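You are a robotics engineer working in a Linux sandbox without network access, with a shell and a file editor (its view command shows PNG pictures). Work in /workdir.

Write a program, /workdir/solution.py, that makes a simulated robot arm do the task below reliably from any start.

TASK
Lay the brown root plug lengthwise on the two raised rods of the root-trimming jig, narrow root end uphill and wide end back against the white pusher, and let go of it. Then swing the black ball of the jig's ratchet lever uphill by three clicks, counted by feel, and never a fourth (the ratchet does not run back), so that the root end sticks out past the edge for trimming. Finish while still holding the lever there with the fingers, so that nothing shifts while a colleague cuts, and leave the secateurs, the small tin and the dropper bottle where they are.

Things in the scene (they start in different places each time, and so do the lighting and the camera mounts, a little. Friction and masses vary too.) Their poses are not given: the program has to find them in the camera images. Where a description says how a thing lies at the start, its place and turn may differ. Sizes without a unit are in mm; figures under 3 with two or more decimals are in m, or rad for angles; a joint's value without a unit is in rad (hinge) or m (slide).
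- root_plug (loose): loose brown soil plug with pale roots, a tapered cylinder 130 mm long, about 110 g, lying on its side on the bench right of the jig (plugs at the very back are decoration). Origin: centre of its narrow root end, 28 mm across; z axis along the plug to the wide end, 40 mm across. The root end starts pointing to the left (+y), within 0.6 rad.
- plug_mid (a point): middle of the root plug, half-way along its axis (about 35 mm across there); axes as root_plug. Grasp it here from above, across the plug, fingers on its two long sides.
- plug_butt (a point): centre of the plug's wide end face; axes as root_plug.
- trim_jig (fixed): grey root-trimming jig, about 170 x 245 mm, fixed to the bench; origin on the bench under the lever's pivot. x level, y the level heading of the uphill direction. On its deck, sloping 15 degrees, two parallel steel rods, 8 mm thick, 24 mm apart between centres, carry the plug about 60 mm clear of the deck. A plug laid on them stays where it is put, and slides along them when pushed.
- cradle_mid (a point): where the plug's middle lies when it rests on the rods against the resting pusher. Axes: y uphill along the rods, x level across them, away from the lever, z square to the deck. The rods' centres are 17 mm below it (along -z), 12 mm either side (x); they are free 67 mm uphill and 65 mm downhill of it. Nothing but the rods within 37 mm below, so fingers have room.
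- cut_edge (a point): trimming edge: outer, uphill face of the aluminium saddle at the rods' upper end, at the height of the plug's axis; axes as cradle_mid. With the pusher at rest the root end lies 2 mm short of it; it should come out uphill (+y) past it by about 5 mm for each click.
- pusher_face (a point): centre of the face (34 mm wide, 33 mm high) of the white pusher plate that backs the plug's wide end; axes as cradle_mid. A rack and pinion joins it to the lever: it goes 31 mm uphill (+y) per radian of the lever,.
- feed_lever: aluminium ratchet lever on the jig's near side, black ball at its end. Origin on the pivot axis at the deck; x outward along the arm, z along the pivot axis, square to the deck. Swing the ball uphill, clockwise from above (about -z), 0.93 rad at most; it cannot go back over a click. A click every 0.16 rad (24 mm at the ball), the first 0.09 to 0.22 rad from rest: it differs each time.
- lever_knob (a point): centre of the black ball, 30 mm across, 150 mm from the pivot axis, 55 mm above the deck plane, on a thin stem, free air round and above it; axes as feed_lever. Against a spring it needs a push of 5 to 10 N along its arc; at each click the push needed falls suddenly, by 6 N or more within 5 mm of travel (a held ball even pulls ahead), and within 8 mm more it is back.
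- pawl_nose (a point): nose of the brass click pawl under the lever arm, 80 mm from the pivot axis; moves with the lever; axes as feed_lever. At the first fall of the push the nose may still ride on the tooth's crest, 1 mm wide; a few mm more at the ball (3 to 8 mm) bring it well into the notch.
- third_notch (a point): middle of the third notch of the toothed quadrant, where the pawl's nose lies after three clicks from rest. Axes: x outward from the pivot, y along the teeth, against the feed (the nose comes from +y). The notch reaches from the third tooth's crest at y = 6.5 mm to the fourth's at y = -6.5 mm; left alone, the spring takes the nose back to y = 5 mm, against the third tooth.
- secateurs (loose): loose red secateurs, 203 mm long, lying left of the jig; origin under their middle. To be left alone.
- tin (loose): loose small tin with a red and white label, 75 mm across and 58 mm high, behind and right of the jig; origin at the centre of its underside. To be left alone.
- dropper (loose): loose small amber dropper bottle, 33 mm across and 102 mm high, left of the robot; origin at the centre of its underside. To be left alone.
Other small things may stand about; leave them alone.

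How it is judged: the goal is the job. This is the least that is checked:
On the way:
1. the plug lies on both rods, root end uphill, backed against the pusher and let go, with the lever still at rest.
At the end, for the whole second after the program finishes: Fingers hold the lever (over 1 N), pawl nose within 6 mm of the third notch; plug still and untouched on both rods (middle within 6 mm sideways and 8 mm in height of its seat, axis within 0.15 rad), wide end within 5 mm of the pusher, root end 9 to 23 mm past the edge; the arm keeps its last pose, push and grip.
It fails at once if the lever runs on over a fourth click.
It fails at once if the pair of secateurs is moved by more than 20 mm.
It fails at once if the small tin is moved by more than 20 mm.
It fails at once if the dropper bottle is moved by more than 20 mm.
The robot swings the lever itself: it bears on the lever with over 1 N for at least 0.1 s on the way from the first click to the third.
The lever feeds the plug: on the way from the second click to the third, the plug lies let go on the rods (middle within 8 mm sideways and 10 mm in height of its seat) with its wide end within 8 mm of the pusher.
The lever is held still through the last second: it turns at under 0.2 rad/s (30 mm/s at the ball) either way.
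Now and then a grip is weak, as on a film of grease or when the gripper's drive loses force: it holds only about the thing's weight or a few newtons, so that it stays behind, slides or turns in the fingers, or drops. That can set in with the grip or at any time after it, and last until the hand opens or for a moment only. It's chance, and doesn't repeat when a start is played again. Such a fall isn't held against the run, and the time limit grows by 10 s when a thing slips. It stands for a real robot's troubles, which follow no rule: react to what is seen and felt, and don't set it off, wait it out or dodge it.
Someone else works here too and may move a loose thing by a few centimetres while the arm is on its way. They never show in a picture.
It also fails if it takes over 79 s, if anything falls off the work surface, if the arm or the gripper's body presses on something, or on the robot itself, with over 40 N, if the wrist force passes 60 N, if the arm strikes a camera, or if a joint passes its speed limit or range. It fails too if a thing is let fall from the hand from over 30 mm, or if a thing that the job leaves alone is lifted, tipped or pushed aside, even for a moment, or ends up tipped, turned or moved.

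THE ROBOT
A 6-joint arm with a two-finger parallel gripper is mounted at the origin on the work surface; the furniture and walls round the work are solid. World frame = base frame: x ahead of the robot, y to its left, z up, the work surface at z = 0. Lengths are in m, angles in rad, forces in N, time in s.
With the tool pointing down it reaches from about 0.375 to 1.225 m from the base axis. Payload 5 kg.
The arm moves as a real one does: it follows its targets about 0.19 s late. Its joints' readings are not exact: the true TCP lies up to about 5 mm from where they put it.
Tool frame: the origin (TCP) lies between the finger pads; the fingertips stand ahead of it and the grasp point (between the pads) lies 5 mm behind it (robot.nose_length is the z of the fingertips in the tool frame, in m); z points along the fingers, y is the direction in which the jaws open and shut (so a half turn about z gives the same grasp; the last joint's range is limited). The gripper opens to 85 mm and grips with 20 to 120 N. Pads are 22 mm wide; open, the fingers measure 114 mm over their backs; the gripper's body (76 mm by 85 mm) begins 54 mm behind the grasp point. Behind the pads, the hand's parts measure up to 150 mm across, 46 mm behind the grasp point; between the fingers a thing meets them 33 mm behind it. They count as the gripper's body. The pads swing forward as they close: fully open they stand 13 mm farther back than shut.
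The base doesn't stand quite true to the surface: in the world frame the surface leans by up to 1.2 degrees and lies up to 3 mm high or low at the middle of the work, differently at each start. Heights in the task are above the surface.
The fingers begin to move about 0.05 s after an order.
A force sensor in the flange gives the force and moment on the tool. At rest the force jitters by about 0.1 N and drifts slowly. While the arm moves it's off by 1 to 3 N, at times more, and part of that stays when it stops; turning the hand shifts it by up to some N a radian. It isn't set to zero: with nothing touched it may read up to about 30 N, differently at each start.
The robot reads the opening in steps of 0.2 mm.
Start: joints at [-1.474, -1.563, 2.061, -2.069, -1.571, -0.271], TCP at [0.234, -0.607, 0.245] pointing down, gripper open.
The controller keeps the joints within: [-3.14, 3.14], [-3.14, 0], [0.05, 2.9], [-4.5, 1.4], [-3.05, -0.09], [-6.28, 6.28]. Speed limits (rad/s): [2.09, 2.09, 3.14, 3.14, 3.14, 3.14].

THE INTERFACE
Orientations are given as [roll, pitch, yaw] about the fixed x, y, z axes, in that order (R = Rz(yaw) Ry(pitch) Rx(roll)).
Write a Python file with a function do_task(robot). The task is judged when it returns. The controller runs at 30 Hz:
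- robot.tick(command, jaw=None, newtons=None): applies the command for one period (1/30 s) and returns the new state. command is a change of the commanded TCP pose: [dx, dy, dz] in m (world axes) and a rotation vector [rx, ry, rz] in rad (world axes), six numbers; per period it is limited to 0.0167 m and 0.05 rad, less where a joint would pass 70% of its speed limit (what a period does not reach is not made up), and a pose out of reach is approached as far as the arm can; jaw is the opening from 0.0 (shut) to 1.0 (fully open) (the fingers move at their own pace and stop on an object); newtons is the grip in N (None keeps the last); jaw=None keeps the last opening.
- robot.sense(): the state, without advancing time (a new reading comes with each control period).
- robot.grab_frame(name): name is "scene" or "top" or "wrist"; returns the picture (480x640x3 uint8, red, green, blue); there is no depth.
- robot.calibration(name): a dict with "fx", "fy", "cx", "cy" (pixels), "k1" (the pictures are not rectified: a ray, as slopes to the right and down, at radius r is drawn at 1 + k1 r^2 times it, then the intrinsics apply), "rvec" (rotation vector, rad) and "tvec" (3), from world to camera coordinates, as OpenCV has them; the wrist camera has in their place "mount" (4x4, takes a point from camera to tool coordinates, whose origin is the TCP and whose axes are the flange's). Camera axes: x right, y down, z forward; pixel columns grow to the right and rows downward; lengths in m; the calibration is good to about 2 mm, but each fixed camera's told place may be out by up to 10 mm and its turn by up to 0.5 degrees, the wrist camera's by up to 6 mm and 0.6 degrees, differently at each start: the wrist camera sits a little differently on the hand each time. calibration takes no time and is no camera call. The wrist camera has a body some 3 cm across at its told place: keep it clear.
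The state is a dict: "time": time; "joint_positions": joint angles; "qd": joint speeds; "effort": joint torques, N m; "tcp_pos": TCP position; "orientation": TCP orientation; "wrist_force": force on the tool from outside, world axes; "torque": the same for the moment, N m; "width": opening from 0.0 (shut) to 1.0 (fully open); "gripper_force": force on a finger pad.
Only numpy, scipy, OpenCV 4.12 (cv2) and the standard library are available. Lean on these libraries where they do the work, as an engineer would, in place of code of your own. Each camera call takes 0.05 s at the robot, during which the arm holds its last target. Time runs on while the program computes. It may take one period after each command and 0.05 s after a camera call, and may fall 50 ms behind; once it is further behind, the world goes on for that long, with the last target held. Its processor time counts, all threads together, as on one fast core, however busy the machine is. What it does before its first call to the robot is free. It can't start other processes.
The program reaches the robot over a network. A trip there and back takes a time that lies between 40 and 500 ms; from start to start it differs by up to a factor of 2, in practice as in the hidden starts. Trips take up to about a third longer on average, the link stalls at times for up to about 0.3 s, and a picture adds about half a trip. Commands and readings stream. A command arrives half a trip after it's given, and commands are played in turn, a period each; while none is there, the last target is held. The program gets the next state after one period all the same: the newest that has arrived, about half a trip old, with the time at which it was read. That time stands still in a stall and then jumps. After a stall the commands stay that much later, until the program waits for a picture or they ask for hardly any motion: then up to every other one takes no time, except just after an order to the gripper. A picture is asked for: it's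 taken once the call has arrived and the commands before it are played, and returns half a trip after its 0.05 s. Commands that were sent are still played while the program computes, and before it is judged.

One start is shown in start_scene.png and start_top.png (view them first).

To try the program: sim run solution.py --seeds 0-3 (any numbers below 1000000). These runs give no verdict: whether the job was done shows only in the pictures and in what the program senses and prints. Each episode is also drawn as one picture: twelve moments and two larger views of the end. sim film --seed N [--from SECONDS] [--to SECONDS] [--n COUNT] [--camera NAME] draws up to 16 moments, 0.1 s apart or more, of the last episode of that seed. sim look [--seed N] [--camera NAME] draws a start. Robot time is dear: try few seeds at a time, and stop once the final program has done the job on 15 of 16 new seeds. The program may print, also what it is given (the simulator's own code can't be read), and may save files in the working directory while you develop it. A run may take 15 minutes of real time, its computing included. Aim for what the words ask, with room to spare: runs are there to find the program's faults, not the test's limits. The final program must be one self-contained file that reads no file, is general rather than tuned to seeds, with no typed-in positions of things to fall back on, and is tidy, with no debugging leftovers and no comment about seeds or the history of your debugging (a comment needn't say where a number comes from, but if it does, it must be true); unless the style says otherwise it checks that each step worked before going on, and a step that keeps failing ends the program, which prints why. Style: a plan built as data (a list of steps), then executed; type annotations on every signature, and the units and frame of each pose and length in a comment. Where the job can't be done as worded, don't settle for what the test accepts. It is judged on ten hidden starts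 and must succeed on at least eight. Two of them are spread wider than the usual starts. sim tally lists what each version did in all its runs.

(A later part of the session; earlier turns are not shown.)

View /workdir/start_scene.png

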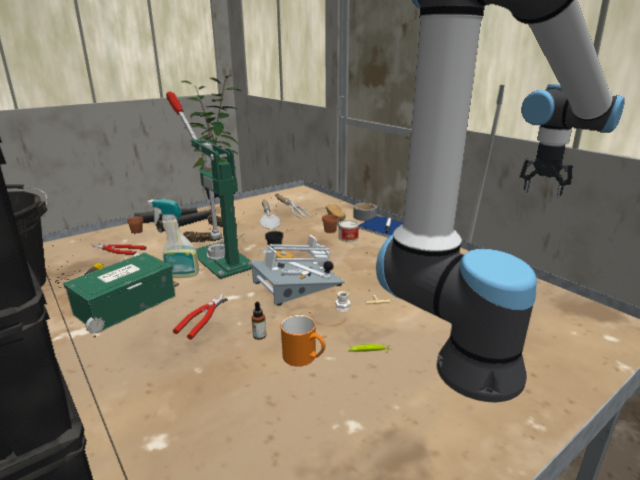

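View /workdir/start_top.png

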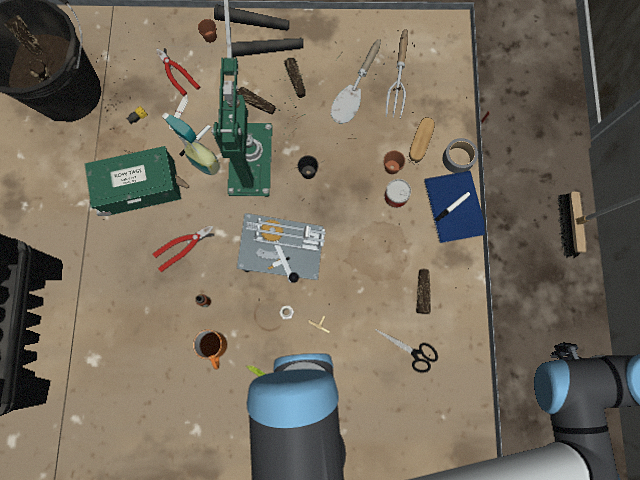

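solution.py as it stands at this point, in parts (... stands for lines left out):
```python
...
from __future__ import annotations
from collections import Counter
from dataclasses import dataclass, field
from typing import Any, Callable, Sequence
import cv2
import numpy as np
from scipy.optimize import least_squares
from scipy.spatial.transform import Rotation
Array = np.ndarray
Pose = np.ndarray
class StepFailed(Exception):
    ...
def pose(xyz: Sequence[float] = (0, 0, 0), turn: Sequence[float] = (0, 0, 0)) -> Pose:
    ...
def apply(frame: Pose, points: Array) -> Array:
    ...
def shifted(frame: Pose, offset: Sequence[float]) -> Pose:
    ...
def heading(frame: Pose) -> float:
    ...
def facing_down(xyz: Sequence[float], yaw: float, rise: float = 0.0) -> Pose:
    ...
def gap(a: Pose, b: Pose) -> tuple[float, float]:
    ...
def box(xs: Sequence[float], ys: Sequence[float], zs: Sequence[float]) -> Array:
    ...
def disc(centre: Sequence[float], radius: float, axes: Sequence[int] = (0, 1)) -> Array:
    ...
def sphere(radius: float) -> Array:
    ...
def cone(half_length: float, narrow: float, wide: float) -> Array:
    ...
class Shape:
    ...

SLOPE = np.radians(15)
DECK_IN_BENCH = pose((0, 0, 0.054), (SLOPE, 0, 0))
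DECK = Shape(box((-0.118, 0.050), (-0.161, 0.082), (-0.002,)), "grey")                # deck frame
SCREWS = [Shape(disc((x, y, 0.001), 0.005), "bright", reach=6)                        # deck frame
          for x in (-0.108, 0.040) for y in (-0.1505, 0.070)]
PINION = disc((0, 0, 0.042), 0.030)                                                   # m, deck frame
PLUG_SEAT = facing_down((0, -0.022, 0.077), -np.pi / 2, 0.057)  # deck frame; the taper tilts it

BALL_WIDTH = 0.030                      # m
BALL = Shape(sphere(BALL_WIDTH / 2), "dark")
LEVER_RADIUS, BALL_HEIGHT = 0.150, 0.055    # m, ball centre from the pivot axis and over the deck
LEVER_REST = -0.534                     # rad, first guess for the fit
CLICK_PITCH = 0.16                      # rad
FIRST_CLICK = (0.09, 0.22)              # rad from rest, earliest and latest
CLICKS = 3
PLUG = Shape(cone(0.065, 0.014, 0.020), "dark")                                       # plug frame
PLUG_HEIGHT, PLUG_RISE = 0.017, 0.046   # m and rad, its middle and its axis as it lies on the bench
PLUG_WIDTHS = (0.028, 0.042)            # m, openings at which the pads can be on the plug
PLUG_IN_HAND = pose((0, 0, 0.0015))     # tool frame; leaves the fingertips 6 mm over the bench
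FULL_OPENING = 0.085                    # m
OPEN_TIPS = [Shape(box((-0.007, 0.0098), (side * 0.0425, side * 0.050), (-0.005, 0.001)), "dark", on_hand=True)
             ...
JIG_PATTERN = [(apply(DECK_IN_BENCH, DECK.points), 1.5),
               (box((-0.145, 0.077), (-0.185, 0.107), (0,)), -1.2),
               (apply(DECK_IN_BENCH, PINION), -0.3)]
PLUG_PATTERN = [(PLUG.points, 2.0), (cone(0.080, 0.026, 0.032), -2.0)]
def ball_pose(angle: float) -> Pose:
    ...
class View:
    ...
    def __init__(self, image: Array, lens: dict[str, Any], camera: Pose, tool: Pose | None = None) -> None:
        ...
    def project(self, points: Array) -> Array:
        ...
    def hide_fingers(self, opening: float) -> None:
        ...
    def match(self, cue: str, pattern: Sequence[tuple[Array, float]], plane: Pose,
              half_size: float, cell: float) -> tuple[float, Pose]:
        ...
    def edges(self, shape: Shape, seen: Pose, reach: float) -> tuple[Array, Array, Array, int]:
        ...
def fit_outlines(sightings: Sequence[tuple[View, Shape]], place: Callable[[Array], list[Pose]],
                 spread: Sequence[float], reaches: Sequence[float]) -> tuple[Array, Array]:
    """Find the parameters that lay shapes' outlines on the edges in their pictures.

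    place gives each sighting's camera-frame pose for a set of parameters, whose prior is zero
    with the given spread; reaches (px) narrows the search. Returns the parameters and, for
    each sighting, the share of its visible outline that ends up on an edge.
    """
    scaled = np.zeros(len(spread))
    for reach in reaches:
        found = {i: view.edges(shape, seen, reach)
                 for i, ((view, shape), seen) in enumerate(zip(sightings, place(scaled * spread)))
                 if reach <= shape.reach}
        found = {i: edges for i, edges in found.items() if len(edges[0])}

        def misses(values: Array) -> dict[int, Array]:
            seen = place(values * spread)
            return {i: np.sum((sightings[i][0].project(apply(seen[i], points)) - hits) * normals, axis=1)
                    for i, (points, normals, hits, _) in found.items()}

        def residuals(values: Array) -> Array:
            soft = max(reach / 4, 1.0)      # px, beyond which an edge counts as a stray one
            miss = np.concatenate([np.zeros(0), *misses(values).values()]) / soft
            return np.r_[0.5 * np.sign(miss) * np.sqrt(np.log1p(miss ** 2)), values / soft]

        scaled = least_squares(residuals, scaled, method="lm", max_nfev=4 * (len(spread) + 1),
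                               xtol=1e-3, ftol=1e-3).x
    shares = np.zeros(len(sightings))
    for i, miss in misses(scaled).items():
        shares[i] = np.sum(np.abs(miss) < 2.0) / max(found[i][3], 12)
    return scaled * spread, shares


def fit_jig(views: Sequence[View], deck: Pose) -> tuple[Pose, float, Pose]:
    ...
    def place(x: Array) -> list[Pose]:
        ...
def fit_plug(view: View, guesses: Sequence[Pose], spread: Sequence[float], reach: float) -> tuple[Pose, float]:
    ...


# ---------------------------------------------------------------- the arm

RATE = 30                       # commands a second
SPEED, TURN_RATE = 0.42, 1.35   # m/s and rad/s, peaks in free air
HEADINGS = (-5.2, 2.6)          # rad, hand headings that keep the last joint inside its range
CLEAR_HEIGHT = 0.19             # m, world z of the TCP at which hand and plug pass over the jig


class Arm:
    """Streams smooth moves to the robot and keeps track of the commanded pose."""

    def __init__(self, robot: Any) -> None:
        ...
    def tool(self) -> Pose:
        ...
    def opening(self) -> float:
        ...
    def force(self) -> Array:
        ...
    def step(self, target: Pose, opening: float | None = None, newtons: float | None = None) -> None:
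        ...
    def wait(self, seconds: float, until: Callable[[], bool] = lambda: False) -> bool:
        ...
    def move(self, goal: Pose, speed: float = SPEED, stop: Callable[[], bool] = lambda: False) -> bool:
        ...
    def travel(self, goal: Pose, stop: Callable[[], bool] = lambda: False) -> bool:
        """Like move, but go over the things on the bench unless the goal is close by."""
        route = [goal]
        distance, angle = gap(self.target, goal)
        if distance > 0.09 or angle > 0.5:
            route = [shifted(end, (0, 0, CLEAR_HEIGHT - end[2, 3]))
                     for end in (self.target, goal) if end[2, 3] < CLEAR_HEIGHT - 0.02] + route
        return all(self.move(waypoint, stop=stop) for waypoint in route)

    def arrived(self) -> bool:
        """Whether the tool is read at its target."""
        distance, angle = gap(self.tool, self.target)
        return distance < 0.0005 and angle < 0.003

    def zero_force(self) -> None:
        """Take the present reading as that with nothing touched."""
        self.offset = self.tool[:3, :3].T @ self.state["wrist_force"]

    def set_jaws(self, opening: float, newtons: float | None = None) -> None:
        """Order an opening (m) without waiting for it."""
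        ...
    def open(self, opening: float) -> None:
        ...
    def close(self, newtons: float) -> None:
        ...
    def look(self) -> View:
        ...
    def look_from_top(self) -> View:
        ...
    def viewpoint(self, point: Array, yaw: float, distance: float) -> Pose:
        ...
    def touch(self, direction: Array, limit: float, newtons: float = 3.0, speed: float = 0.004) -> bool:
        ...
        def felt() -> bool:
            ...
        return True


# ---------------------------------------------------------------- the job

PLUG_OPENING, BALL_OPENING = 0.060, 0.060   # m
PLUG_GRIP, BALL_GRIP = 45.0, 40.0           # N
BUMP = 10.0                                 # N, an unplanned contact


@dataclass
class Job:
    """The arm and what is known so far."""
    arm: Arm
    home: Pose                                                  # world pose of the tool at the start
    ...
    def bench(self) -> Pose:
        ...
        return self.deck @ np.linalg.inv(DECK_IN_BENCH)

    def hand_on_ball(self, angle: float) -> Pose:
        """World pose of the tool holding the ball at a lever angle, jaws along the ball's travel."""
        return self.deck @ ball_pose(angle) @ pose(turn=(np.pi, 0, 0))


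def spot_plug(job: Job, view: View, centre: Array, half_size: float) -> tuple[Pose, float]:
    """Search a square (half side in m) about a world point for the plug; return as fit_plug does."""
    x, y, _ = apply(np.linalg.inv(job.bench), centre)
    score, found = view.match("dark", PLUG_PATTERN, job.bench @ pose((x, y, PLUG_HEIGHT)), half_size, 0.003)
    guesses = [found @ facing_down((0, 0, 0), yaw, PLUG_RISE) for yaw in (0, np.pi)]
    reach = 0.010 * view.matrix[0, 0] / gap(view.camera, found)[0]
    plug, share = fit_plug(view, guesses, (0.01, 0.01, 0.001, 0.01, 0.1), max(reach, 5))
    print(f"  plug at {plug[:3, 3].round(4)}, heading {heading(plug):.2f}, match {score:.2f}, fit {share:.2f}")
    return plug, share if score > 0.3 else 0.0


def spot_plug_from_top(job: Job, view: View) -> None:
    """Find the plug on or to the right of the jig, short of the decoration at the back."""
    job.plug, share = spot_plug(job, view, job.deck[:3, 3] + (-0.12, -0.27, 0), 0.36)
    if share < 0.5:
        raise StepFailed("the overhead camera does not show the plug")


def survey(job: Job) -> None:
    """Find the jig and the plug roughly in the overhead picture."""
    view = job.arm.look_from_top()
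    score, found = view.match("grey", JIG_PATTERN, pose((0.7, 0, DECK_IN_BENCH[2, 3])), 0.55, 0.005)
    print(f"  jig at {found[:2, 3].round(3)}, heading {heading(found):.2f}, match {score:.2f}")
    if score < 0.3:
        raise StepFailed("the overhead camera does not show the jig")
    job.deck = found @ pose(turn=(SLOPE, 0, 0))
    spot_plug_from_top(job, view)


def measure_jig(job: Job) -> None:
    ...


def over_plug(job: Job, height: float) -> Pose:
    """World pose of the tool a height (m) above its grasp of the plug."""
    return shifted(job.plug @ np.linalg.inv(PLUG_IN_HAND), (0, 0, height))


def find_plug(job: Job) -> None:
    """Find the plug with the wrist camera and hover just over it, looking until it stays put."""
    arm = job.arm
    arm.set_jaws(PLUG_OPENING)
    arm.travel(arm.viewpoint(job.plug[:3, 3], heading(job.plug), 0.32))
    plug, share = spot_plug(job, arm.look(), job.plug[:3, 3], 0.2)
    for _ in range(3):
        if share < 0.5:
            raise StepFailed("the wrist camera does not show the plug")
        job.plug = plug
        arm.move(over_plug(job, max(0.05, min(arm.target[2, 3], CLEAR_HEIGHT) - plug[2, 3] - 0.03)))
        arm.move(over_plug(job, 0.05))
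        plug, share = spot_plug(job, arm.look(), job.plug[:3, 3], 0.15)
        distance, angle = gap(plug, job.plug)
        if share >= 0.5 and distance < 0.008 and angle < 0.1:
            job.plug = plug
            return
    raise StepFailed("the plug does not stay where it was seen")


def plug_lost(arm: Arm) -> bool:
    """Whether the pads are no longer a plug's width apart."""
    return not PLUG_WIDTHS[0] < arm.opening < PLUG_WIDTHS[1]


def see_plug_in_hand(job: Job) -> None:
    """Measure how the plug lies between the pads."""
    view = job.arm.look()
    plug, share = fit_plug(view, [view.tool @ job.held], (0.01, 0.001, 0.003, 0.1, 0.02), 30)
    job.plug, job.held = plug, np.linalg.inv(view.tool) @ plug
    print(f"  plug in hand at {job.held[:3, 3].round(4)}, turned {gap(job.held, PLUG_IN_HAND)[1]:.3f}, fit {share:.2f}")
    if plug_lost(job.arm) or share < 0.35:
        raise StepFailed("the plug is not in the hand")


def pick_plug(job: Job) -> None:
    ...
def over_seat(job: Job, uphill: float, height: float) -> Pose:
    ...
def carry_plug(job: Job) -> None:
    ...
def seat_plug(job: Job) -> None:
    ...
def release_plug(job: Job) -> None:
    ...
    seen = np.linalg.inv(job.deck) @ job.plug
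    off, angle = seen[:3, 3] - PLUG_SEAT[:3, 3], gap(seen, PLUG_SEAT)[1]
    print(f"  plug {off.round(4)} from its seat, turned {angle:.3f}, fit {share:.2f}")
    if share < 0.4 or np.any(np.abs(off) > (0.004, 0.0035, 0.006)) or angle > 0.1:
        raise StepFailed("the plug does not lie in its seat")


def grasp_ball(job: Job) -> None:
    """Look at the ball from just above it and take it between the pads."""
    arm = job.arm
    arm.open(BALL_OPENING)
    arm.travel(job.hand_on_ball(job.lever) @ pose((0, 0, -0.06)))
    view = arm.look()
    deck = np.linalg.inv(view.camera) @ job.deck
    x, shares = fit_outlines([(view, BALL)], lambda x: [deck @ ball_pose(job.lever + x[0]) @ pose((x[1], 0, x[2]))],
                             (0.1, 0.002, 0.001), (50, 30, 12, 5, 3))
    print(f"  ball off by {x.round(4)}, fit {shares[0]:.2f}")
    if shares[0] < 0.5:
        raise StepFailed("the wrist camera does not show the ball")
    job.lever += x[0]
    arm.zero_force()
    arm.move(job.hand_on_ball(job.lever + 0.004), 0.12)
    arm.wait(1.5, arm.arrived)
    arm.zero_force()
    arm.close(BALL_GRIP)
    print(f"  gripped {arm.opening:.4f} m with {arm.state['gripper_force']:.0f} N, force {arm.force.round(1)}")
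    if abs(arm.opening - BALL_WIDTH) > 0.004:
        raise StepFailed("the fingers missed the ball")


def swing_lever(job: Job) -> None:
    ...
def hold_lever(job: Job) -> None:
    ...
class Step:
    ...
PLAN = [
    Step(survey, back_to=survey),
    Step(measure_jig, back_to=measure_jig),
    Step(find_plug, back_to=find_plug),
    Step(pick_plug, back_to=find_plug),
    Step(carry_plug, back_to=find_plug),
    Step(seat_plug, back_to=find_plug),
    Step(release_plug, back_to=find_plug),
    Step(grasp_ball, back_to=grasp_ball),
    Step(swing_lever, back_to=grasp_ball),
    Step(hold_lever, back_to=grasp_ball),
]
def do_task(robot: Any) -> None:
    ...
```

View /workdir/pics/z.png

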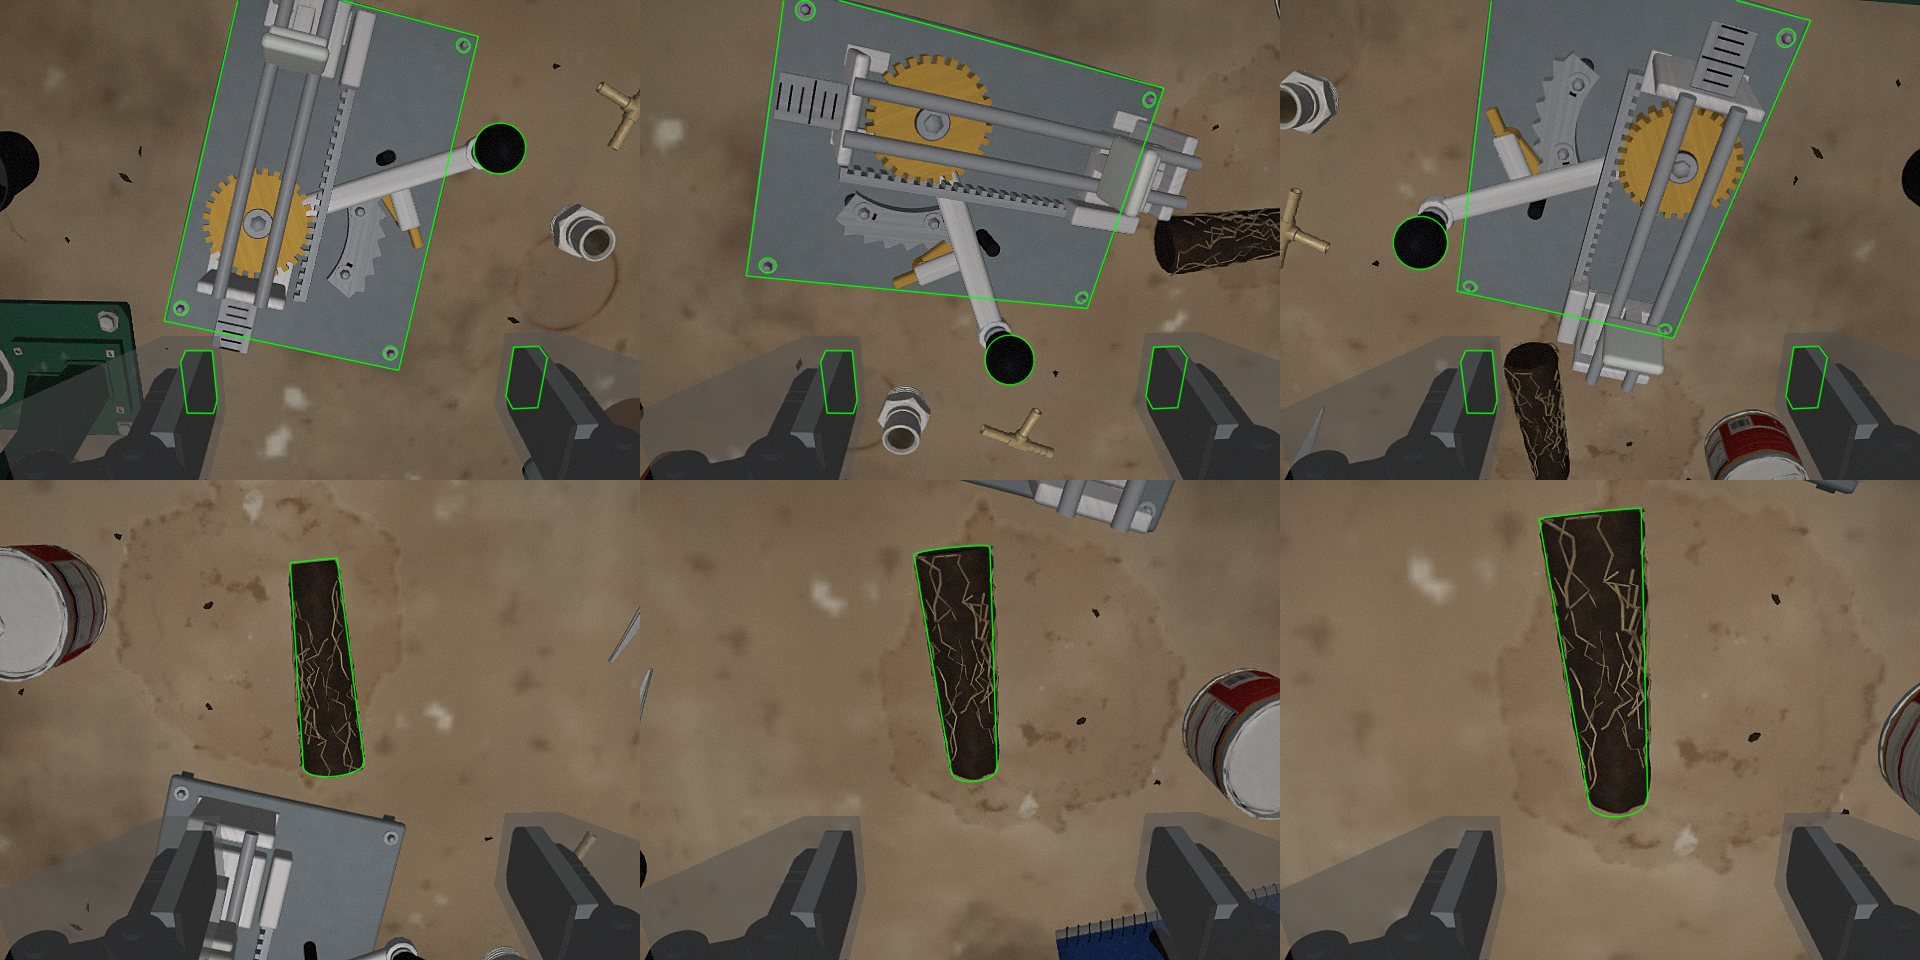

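```bash
cd /workdir; python3 - <<'E'
s=open('solution.py').read()
s=s.replace("np.sum(np.abs(miss) < 2.0) /","np.sum(np.exp(-(miss / 3.0) ** 2)) /")
open('solution.py','w').write(s)
E
cat > tail.py <<'E'

import pickle
_task=do_task
class Rec:
    def __init__(s,r): s.r=r;s.log=[];s.pics=[];s.nose_length=r.nose_length
    def tick(s,c,j=None,n=None):
        st=s.r.tick(c,j,n);s.log.append((np.array(c),j,n,st));return st
    def sense(s): return s.r.sense()
    def calibration(s,n): return s.r.calibration(n)
    def grab_frame(s,n):
        im=s.r.grab_frame(n);s.pics.append((n,im,s.r.calibration(n),s.r.sense()));return im
_jobs=[];_J=Job
def Job(*a,**k):
    _jobs.append(_J(*a,**k));return _jobs[-1]
def do_task(robot):
    r=Rec(robot)
    try: _task(r)
    finally:
        r.grab_frame('wrist')
        j=_jobs[0];key='%06d'%int(abs(robot.calibration('top')['tvec'][0])*1e6%1e6);print('log',key)
        pickle.dump(dict(log=r.log,pics=r.pics,deck=j.deck,rest=j.rest,clicks=j.clicks,mount=j.arm.mount),open('data/r%s.pkl'%key,'wb'))
E
cat > dev.sh <<'E'
cat solution.py tail.py $2 > dev.py; sim run dev.py --seeds $1
E
sh dev.sh 0
```

```text
seed 0: stopped at 36.86 s: the arm or the gripper's body pressed on something with over 40 N (gripper body/arm wrist3 on root_plug_c0) (36.86 s, 1.02 s of it while the program computed)
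  peaks (forces smoothed over 0.04 s; joint_speed as a share of its limit): {'wrist_N': 54.14, 'joint_speed': 0.43}
  printed:
      0.0 s  survey
      jig at [0.64 0.06], heading -0.31, match 0.47
      plug at [ 0.5406 -0.178   0.017 ], heading 1.66, match 0.84, fit 0.99
      0.0 s  measure_jig
      outline on edges: deck [0.88 0.86], ball [0.9  0.96]
      pivot at [0.6318 0.0604 0.0607], lever at -0.537, camera off by [-0.0035 -0.0046  0.0021]
      5.3 s  find_plug
      plug at [ 0.5394 -0.1776  0.0204], heading 1.67, match 0.88, fit 0.84
      plug at [ 0.5395 -0.1773  0.0218], heading 1.67, match 0.85, fit 0.71
     10.4 s  pick_plug
      gripped 0.0351 m with 43 N
      plug in hand at [-0.0013  0.      0.009 ], turned 0.406, fit 0.41
      failed: the plug is not in the hand
     13.4 s  find_plug
      plug at [ 0.5379 -0.1638  0.0206], heading 1.66, match 0.87, fit 0.86
      plug at [ 0.5379 -0.1636  0.0219], heading 1.66, match 0.86, fit 0.71
     17.1 s  pick_plug
      gripped 0.0351 m with 43 N
      plug in hand at [-0.0001  0.0003  0.0019], turned 0.042, fit 0.63
     20.1 s  carry_plug
      plug in hand at [-0.0009  0.0014  0.0053], turned 0.108, fit 0.55
     24.5 s  seat_plug
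      felt the rods: True, the pusher: True, [0.     0.0051 0.0042] from the seat
     30.1 s  release_plug
      plug [0.0006 0.0049 0.0037] from its seat, turned 0.040, fit 0.70
      failed: the plug does not lie in its seat
     31.8 s  find_plug
      plug at [0.6395 0.0712 0.0237], heading 1.43, match 0.65, fit 0.58
seed 0 drawn, picture: /workdir/pics/film_3_0.png
1 run
```

View /workdir/pics/film_3_0.png

```bash
cd /workdir; ls data; sim film --seed 0 --from 11.5 --to 14 --n 12 --camera wrist;  sim film --seed 0 --from 19 --to 31.8 --n 16 --camera wrist
```

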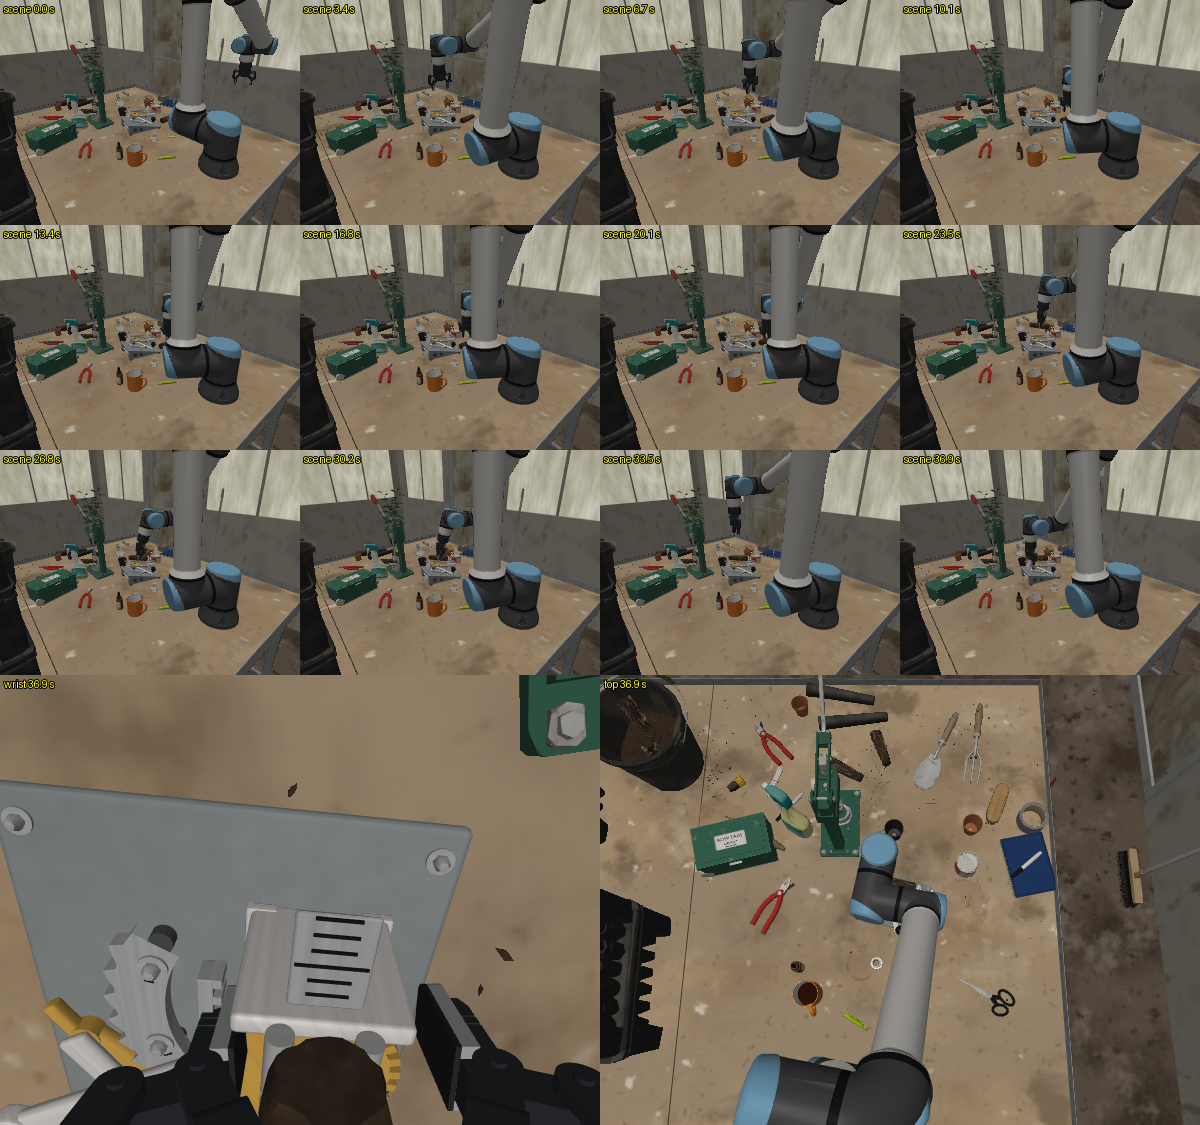

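```text
ba.pkl
p0_8163.pkl
p1.pkl
picture: /workdir/pics/part_0_0.png
picture: /workdir/pics/part_1_0.png
```

View /workdir/pics/part_0_0.png

View /workdir/pics/part_1_0.png

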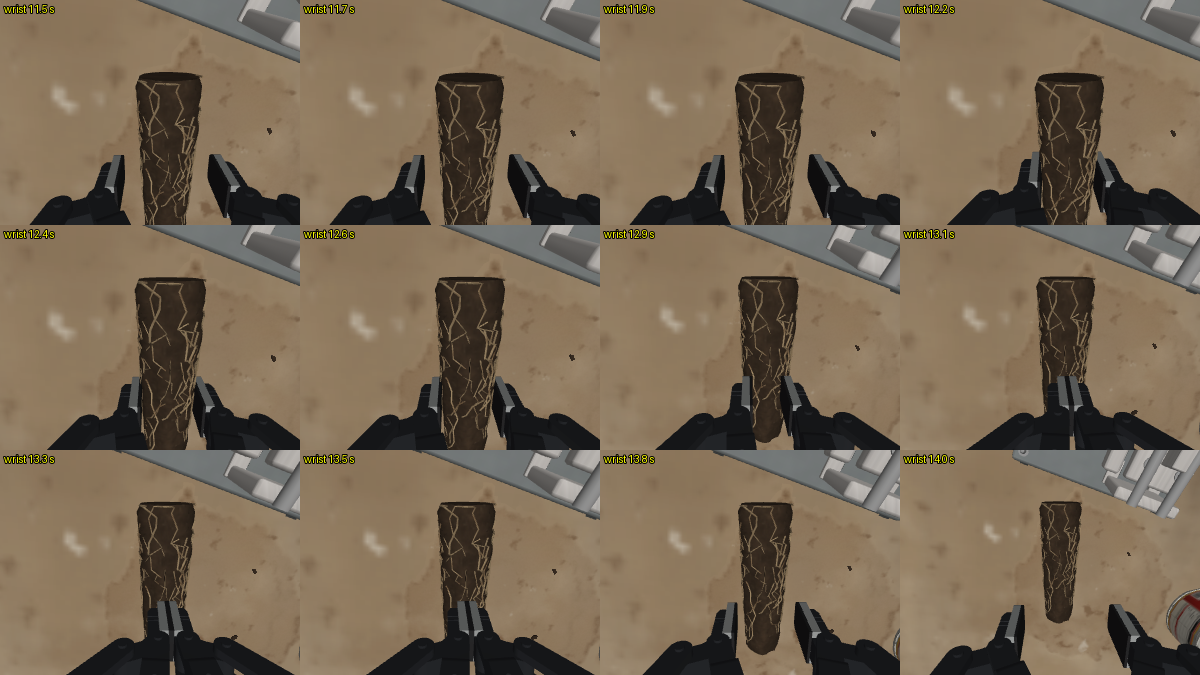

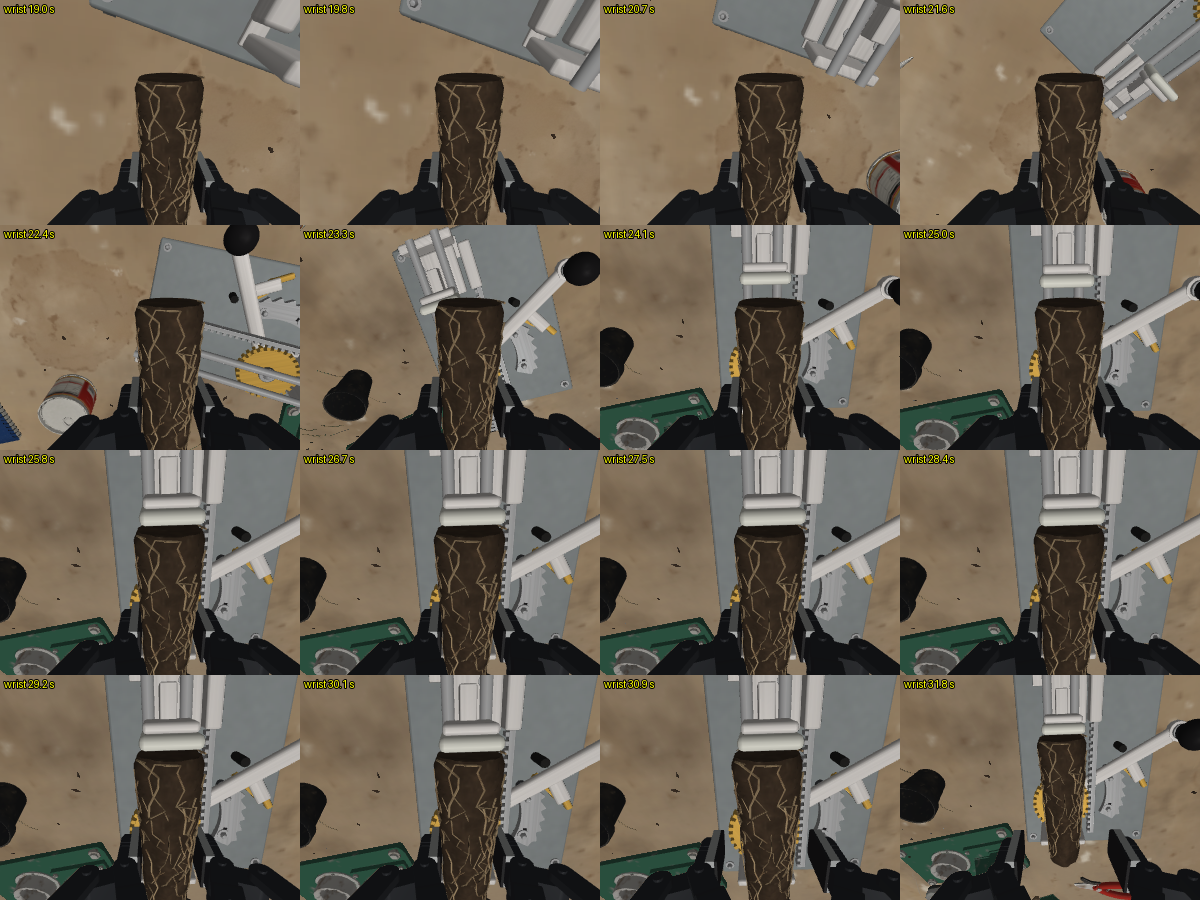

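```bash
cd /workdir; python3 - <<'E'
s=open('solution.py').read()
def rep(a,b):
    global s
    assert s.count(a)==1,a
    s=s.replace(a,b)
def between(a,b,new):
    global s
    i=s.index(a);j=s.index(b,i);s=s[:i]+new+s[j:]
rep("""        distance, angle = gap(self.target, goal)
        if distance > 0.09 or angle > 0.5:""","""        if np.linalg.norm((goal - self.target)[:2, 3]) > 0.06 or gap(self.target, goal)[1] > 0.5:""")
between("def spot_plug(","def survey(",'''def over_jig(job: Job, point: Array) -> bool:
    """Whether a world point (m) lies above the deck."""
    outline = apply(DECK_IN_BENCH, DECK.points)[:, :2]
    place = apply(np.linalg.inv(job.bench), point)[:2]
    return bool(np.all((place > outline.min(axis=0)) & (place < outline.max(axis=0))))


def spot_plug(job: Job, view: View, centre: Array, half_size: float) -> tuple[Pose, float]:
    """Search a square (half side in m) about a world point for the plug; return as fit_plug does."""
    def search(frame: Pose, height: float, rise: float, doubt: Sequence[float]) -> tuple[Pose, float]:
        x, y, _ = apply(np.linalg.inv(frame), centre)
        score, found = view.match("dark", PLUG_PATTERN, frame @ pose((x, y, height)), half_size, 0.003)
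        guesses = [found @ facing_down((0, 0, 0), yaw, rise) for yaw in (0, np.pi)]
        reach = max(0.012 * view.matrix[0, 0] / gap(view.camera, found)[0], 5)
        plug, share = fit_plug(view, guesses, (0.01, 0.01, *doubt, 0.1), reach)
        return plug, share if score > 0.3 else 0.0

    plug, share = search(job.bench, PLUG_HEIGHT, PLUG_RISE, (0.0005, 0.005))
    if share < PLUG_FIT or over_jig(job, plug[:3, 3]):
        fallen = [search(job.deck, height, SEAT_RISE, (0.01, 0.1)) for height in (0.025, 0.055, 0.085)]
        plug, share = max(fallen, key=lambda fit: fit[1])
        if over_jig(job, plug[:3, 3]):
            plug = settled_on_rods(job, view, plug)
    print(f"  plug at {plug[:3, 3].round(4)}, heading {heading(plug):.2f}, fit {share:.2f}")
    return plug, share


def settled_on_rods(job: Job, view: View, plug: Pose) -> Pose:
    """Sharpen a world pose of the plug if it lies along the rods, where its height is known."""
    seen = np.linalg.inv(job.deck) @ plug
    across, along, above = seen[:3, 3] - PLUG_SEAT[:3, 3]
    if abs(across) > 0.005 or along < -0.004 or abs(above) > 0.008 or gap(seen, PLUG_SEAT)[1] > 0.15:
        return plug
    guess = job.deck @ shifted(PLUG_SEAT, (0, along, 0))
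    return fit_plug(view, [guess], (0.01, 0.002, 0.0003, 0.003, 0.02), 12)[0]


def spot_plug_from_top(job: Job, view: View) -> None:
    """Find the plug on or to the right of the jig, short of the decoration at the back."""
    job.plug, share = spot_plug(job, view, job.deck[:3, 3] + (-0.12, -0.27, 0), 0.36)
    if share < PLUG_FIT:
        raise StepFailed("the overhead camera does not show the plug")


''')
rep("PLUG_SEAT = facing_down((0, -0.022, 0.077), -np.pi / 2, 0.057)  # deck frame; the taper tilts it",
"""SEAT_RISE = 0.057                       # rad, the taper tilts the plug's axis against the rods
PLUG_SEAT = facing_down((0, -0.022, 0.077), -np.pi / 2, SEAT_RISE)                    # deck frame""")
rep("BUMP = 10.0 ","PLUG_FIT = 0.5                              # least share of the plug's outline that must fit\nBUMP = 10.0 ")
between("def find_plug(","def plug_lost(",'''def find_plug(job: Job) -> None:
    """Find the plug with the wrist camera and hover just over it, looking until it stays put."""
    arm = job.arm
    arm.set_jaws(PLUG_OPENING)
    last_seen = np.r_[job.plug[:2, 3], 0.1 if over_jig(job, job.plug[:3, 3]) else PLUG_HEIGHT]
    arm.travel(arm.viewpoint(last_seen, heading(job.plug), 0.32))
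    plug, share = spot_plug(job, arm.look(), last_seen, 0.2)
    if share < PLUG_FIT:
        arm.travel(job.home)
        arm.wait(0.3)
        spot_plug_from_top(job, arm.look_from_top())
        raise StepFailed("the plug is no longer where it was seen")
    for _ in range(3):
        job.plug = plug
        arm.travel(over_plug(job, 0.05))
        plug, share = spot_plug(job, arm.look(), job.plug[:3, 3], 0.15)
        distance, angle = gap(plug, job.plug)
        if share < PLUG_FIT:
            break
        if distance < 0.008 and angle < 0.15:
            job.plug = plug
            return
    raise StepFailed("the plug does not stay where it was seen")


''')
between("def see_plug_in_hand(","def grasp_ball(",'''def see_plug_in_hand(job: Job) -> bool:
    """Measure how the plug lies between the pads; tell whether it has slipped since the last look."""
    view = job.arm.look()
    expected = view.tool @ job.held
    # One picture tells the plug's tilt only roughly, so a small one is not believed.
    plug, share = fit_plug(view, [expected], (0.01, 0.0005, 0.003, 0.15, 0.01), 40)
    print(f"  loose fit {(np.linalg.inv(view.tool) @ plug)[:3, 3].round(4)} {gap(plug, expected)[1]:.3f} {share:.2f}")
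    if gap(plug, expected)[1] < 0.15:
        plug, share = fit_plug(view, [expected], (0.01, 0.0005, 0.0002, 0.002, 0.01), 40)
    job.plug = plug
    distance, angle = gap(plug, expected)
    print(f"  plug moved {distance:.4f} m and {angle:.2f} rad in the hand, fit {share:.2f}")
    if plug_lost(job.arm):
        raise StepFailed("the plug has slipped out of the hand")
    job.held = np.linalg.inv(view.tool) @ plug
    return share < 0.3 or distance > 0.005 or angle > 0.15


def pick_plug(job: Job) -> None:
    """Grasp the plug across its middle, lift it a little and see that it came along."""
    arm = job.arm
    grasp = over_plug(job, 0.0)
    arm.zero_force()
    if not arm.move(grasp, 0.08, arm.bumped):
        arm.move(shifted(grasp, (0, 0, 0.06)))
        raise StepFailed("the fingers met something on the way down")
    arm.wait(0.3)
    arm.close(PLUG_GRIP)
    print(f"  gripped {arm.opening:.4f} m with {arm.state['gripper_force']:.0f} N")
    if plug_lost(arm):
        raise StepFailed("the fingers missed the plug")
    job.held = PLUG_IN_HAND
    arm.move(shifted(grasp, (0, 0, 0.022)), 0.15)
    if see_plug_in_hand(job):
        arm.move(shifted(grasp, (0, 0, 0.003)), 0.04, arm.bumped)
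        arm.wait(0.3)
        arm.open(PLUG_OPENING)
        raise StepFailed("the plug slipped in the fingers and was put down again")


def over_seat(job: Job, uphill: float, height: float) -> Pose:
    """World pose of the tool with the held plug uphill of and above its seat (m, deck axes)."""
    return job.deck @ shifted(PLUG_SEAT, (0, uphill, height)) @ np.linalg.inv(job.held)


def carry_plug(job: Job) -> None:
    """Turn the plug over the bench, bring it over the rods and see how it lies in the hand there."""
    arm = job.arm
    goal = over_seat(job, 0.010, 0.025)
    turned = facing_down((*arm.target[:2, 3], CLEAR_HEIGHT), heading(goal))
    for waypoint in ([goal] if gap(arm.target, goal)[1] < 0.8 else [turned, goal]):
        if not arm.travel(waypoint, lambda: plug_lost(arm)):
            job.plug = arm.tool
            raise StepFailed("the plug fell from the hand")
    see_plug_in_hand(job)


def seat_plug(job: Job) -> None:
    """Lower the plug onto the rods and slide it back against the pusher, both by touch."""
    arm = job.arm
    up, uphill = job.deck[:3, 2], job.deck[:3, 1]
    arm.move(over_seat(job, 0.004, 0.004), 0.06)
    on_rods = arm.touch(-up, 0.007)
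    arm.move(shifted(arm.target, 0.0012 * up))
    at_pusher = arm.touch(-uphill, 0.007)
    arm.move(shifted(arm.target, -0.001 * up))
    seated = apply(np.linalg.inv(job.deck), (arm.target @ job.held)[:3, 3]) - PLUG_SEAT[:3, 3]
    print(f"  felt the rods: {on_rods}, the pusher: {at_pusher}, {seated.round(4)} m from the seat")


def release_plug(job: Job) -> None:
    """Let go, draw back and see that the plug lies on the rods against the pusher."""
    arm = job.arm
    arm.open(PLUG_OPENING)
    arm.move(shifted(arm.target, 0.06 * job.deck[:3, 2]))
    view = arm.look()
    plug, share = fit_plug(view, [job.deck @ PLUG_SEAT], (0.01, 0.004, 0.003, 0.05, 0.05), 25)
    print(f"  loose fit {((np.linalg.inv(job.deck) @ plug)[:3, 3] - PLUG_SEAT[:3, 3]).round(4)} {gap(plug, job.deck @ PLUG_SEAT)[1]:.3f} {share:.2f}")
    job.plug = settled_on_rods(job, view, plug)
    seen = np.linalg.inv(job.deck) @ job.plug
    off, angle = seen[:3, 3] - PLUG_SEAT[:3, 3], gap(seen, PLUG_SEAT)[1]
    print(f"  plug {off.round(4)} m from its seat, turned {angle:.2f} rad, fit {share:.2f}")
    if share < PLUG_FIT or np.any(np.abs(off) > (0.004, 0.003, 0.005)) or angle > 0.1:
        raise StepFailed("the plug does not lie in its seat")


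''')
rep('''    def zero_force(''','''    def bumped(self) -> bool:
        """Whether the tool bears on something harder than any planned touch."""
        return bool(np.linalg.norm(self.force) > BUMP)

    def zero_force(''')
rep("BUMP = 10.0                                 # N, an unplanned contact\n","")
rep("CLEAR_HEIGHT = 0.19 ","BUMP = 10.0                     # N, an unplanned contact\nCLEAR_HEIGHT = 0.19 ")
open('solution.py','w').write(s)
E
sh dev.sh 0
```

```text
seed 0: stopped at 35.71 s: the force at the wrist passed 60 N (35.71 s, 2.26 s of it while the program computed)
  peaks (forces smoothed over 0.04 s; joint_speed as a share of its limit): {'wrist_N': 60.24, 'joint_speed': 0.43}
  printed:
      0.0 s  survey
      jig at [0.64 0.06], heading -0.31, match 0.47
      plug at [ 0.5406 -0.178   0.017 ], heading 1.66, fit 0.99
      0.0 s  measure_jig
      outline on edges: deck [0.88 0.86], ball [0.9  0.96]
      pivot at [0.6317 0.0604 0.0607], lever at -0.537, camera off by [-0.0035 -0.0046  0.0021]
      5.3 s  find_plug
      plug at [ 0.5394 -0.1776  0.0203], heading 1.67, fit 0.84
      plug at [ 0.5397 -0.1773  0.0207], heading 1.67, fit 0.69
     10.0 s  pick_plug
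      gripped 0.0354 m with 43 N
      loose fit [ 0.0004  0.0001 -0.    ] 0.019 0.70
      plug moved 0.0004 m and 0.00 rad in the hand, fit 0.65
     13.0 s  carry_plug
      loose fit [0.0002 0.0003 0.0007] 0.020 0.67
      plug moved 0.0001 m and 0.00 rad in the hand, fit 0.67
     18.2 s  seat_plug
      felt the rods: True, the pusher: True, [-0.      0.0003  0.0058] m from the seat
     24.4 s  release_plug
      loose fit [0.0003 0.0033 0.0048] 0.066 0.72
      plug [0.0001 0.0033 0.0002] m from its seat, turned 0.00 rad, fit 0.72
      failed: the plug does not lie in its seat
     26.0 s  find_plug
      plug at [0.6219 0.0203 0.1291], heading -1.82, fit 0.84
      plug at [0.6214 0.0175 0.1381], heading -1.81, fit 0.77
      plug at [0.6213 0.0173 0.1389], heading -1.81, fit 0.77
     30.6 s  pick_plug
      gripped 0.0351 m with 44 N
      loose fit [ 0.0006 -0.0001  0.0036] 0.007 0.73
      plug moved 0.0009 m and 0.00 rad in the hand, fit 0.72
     33.9 s  carry_plug
      loose fit [ 0.0006 -0.0003  0.0033] 0.002 0.74
      plug moved 0.0001 m and 0.00 rad in the hand, fit 0.73
     34.8 s  seat_plug
seed 0 drawn, picture: /workdir/pics/film_4_0.png
1 run
```

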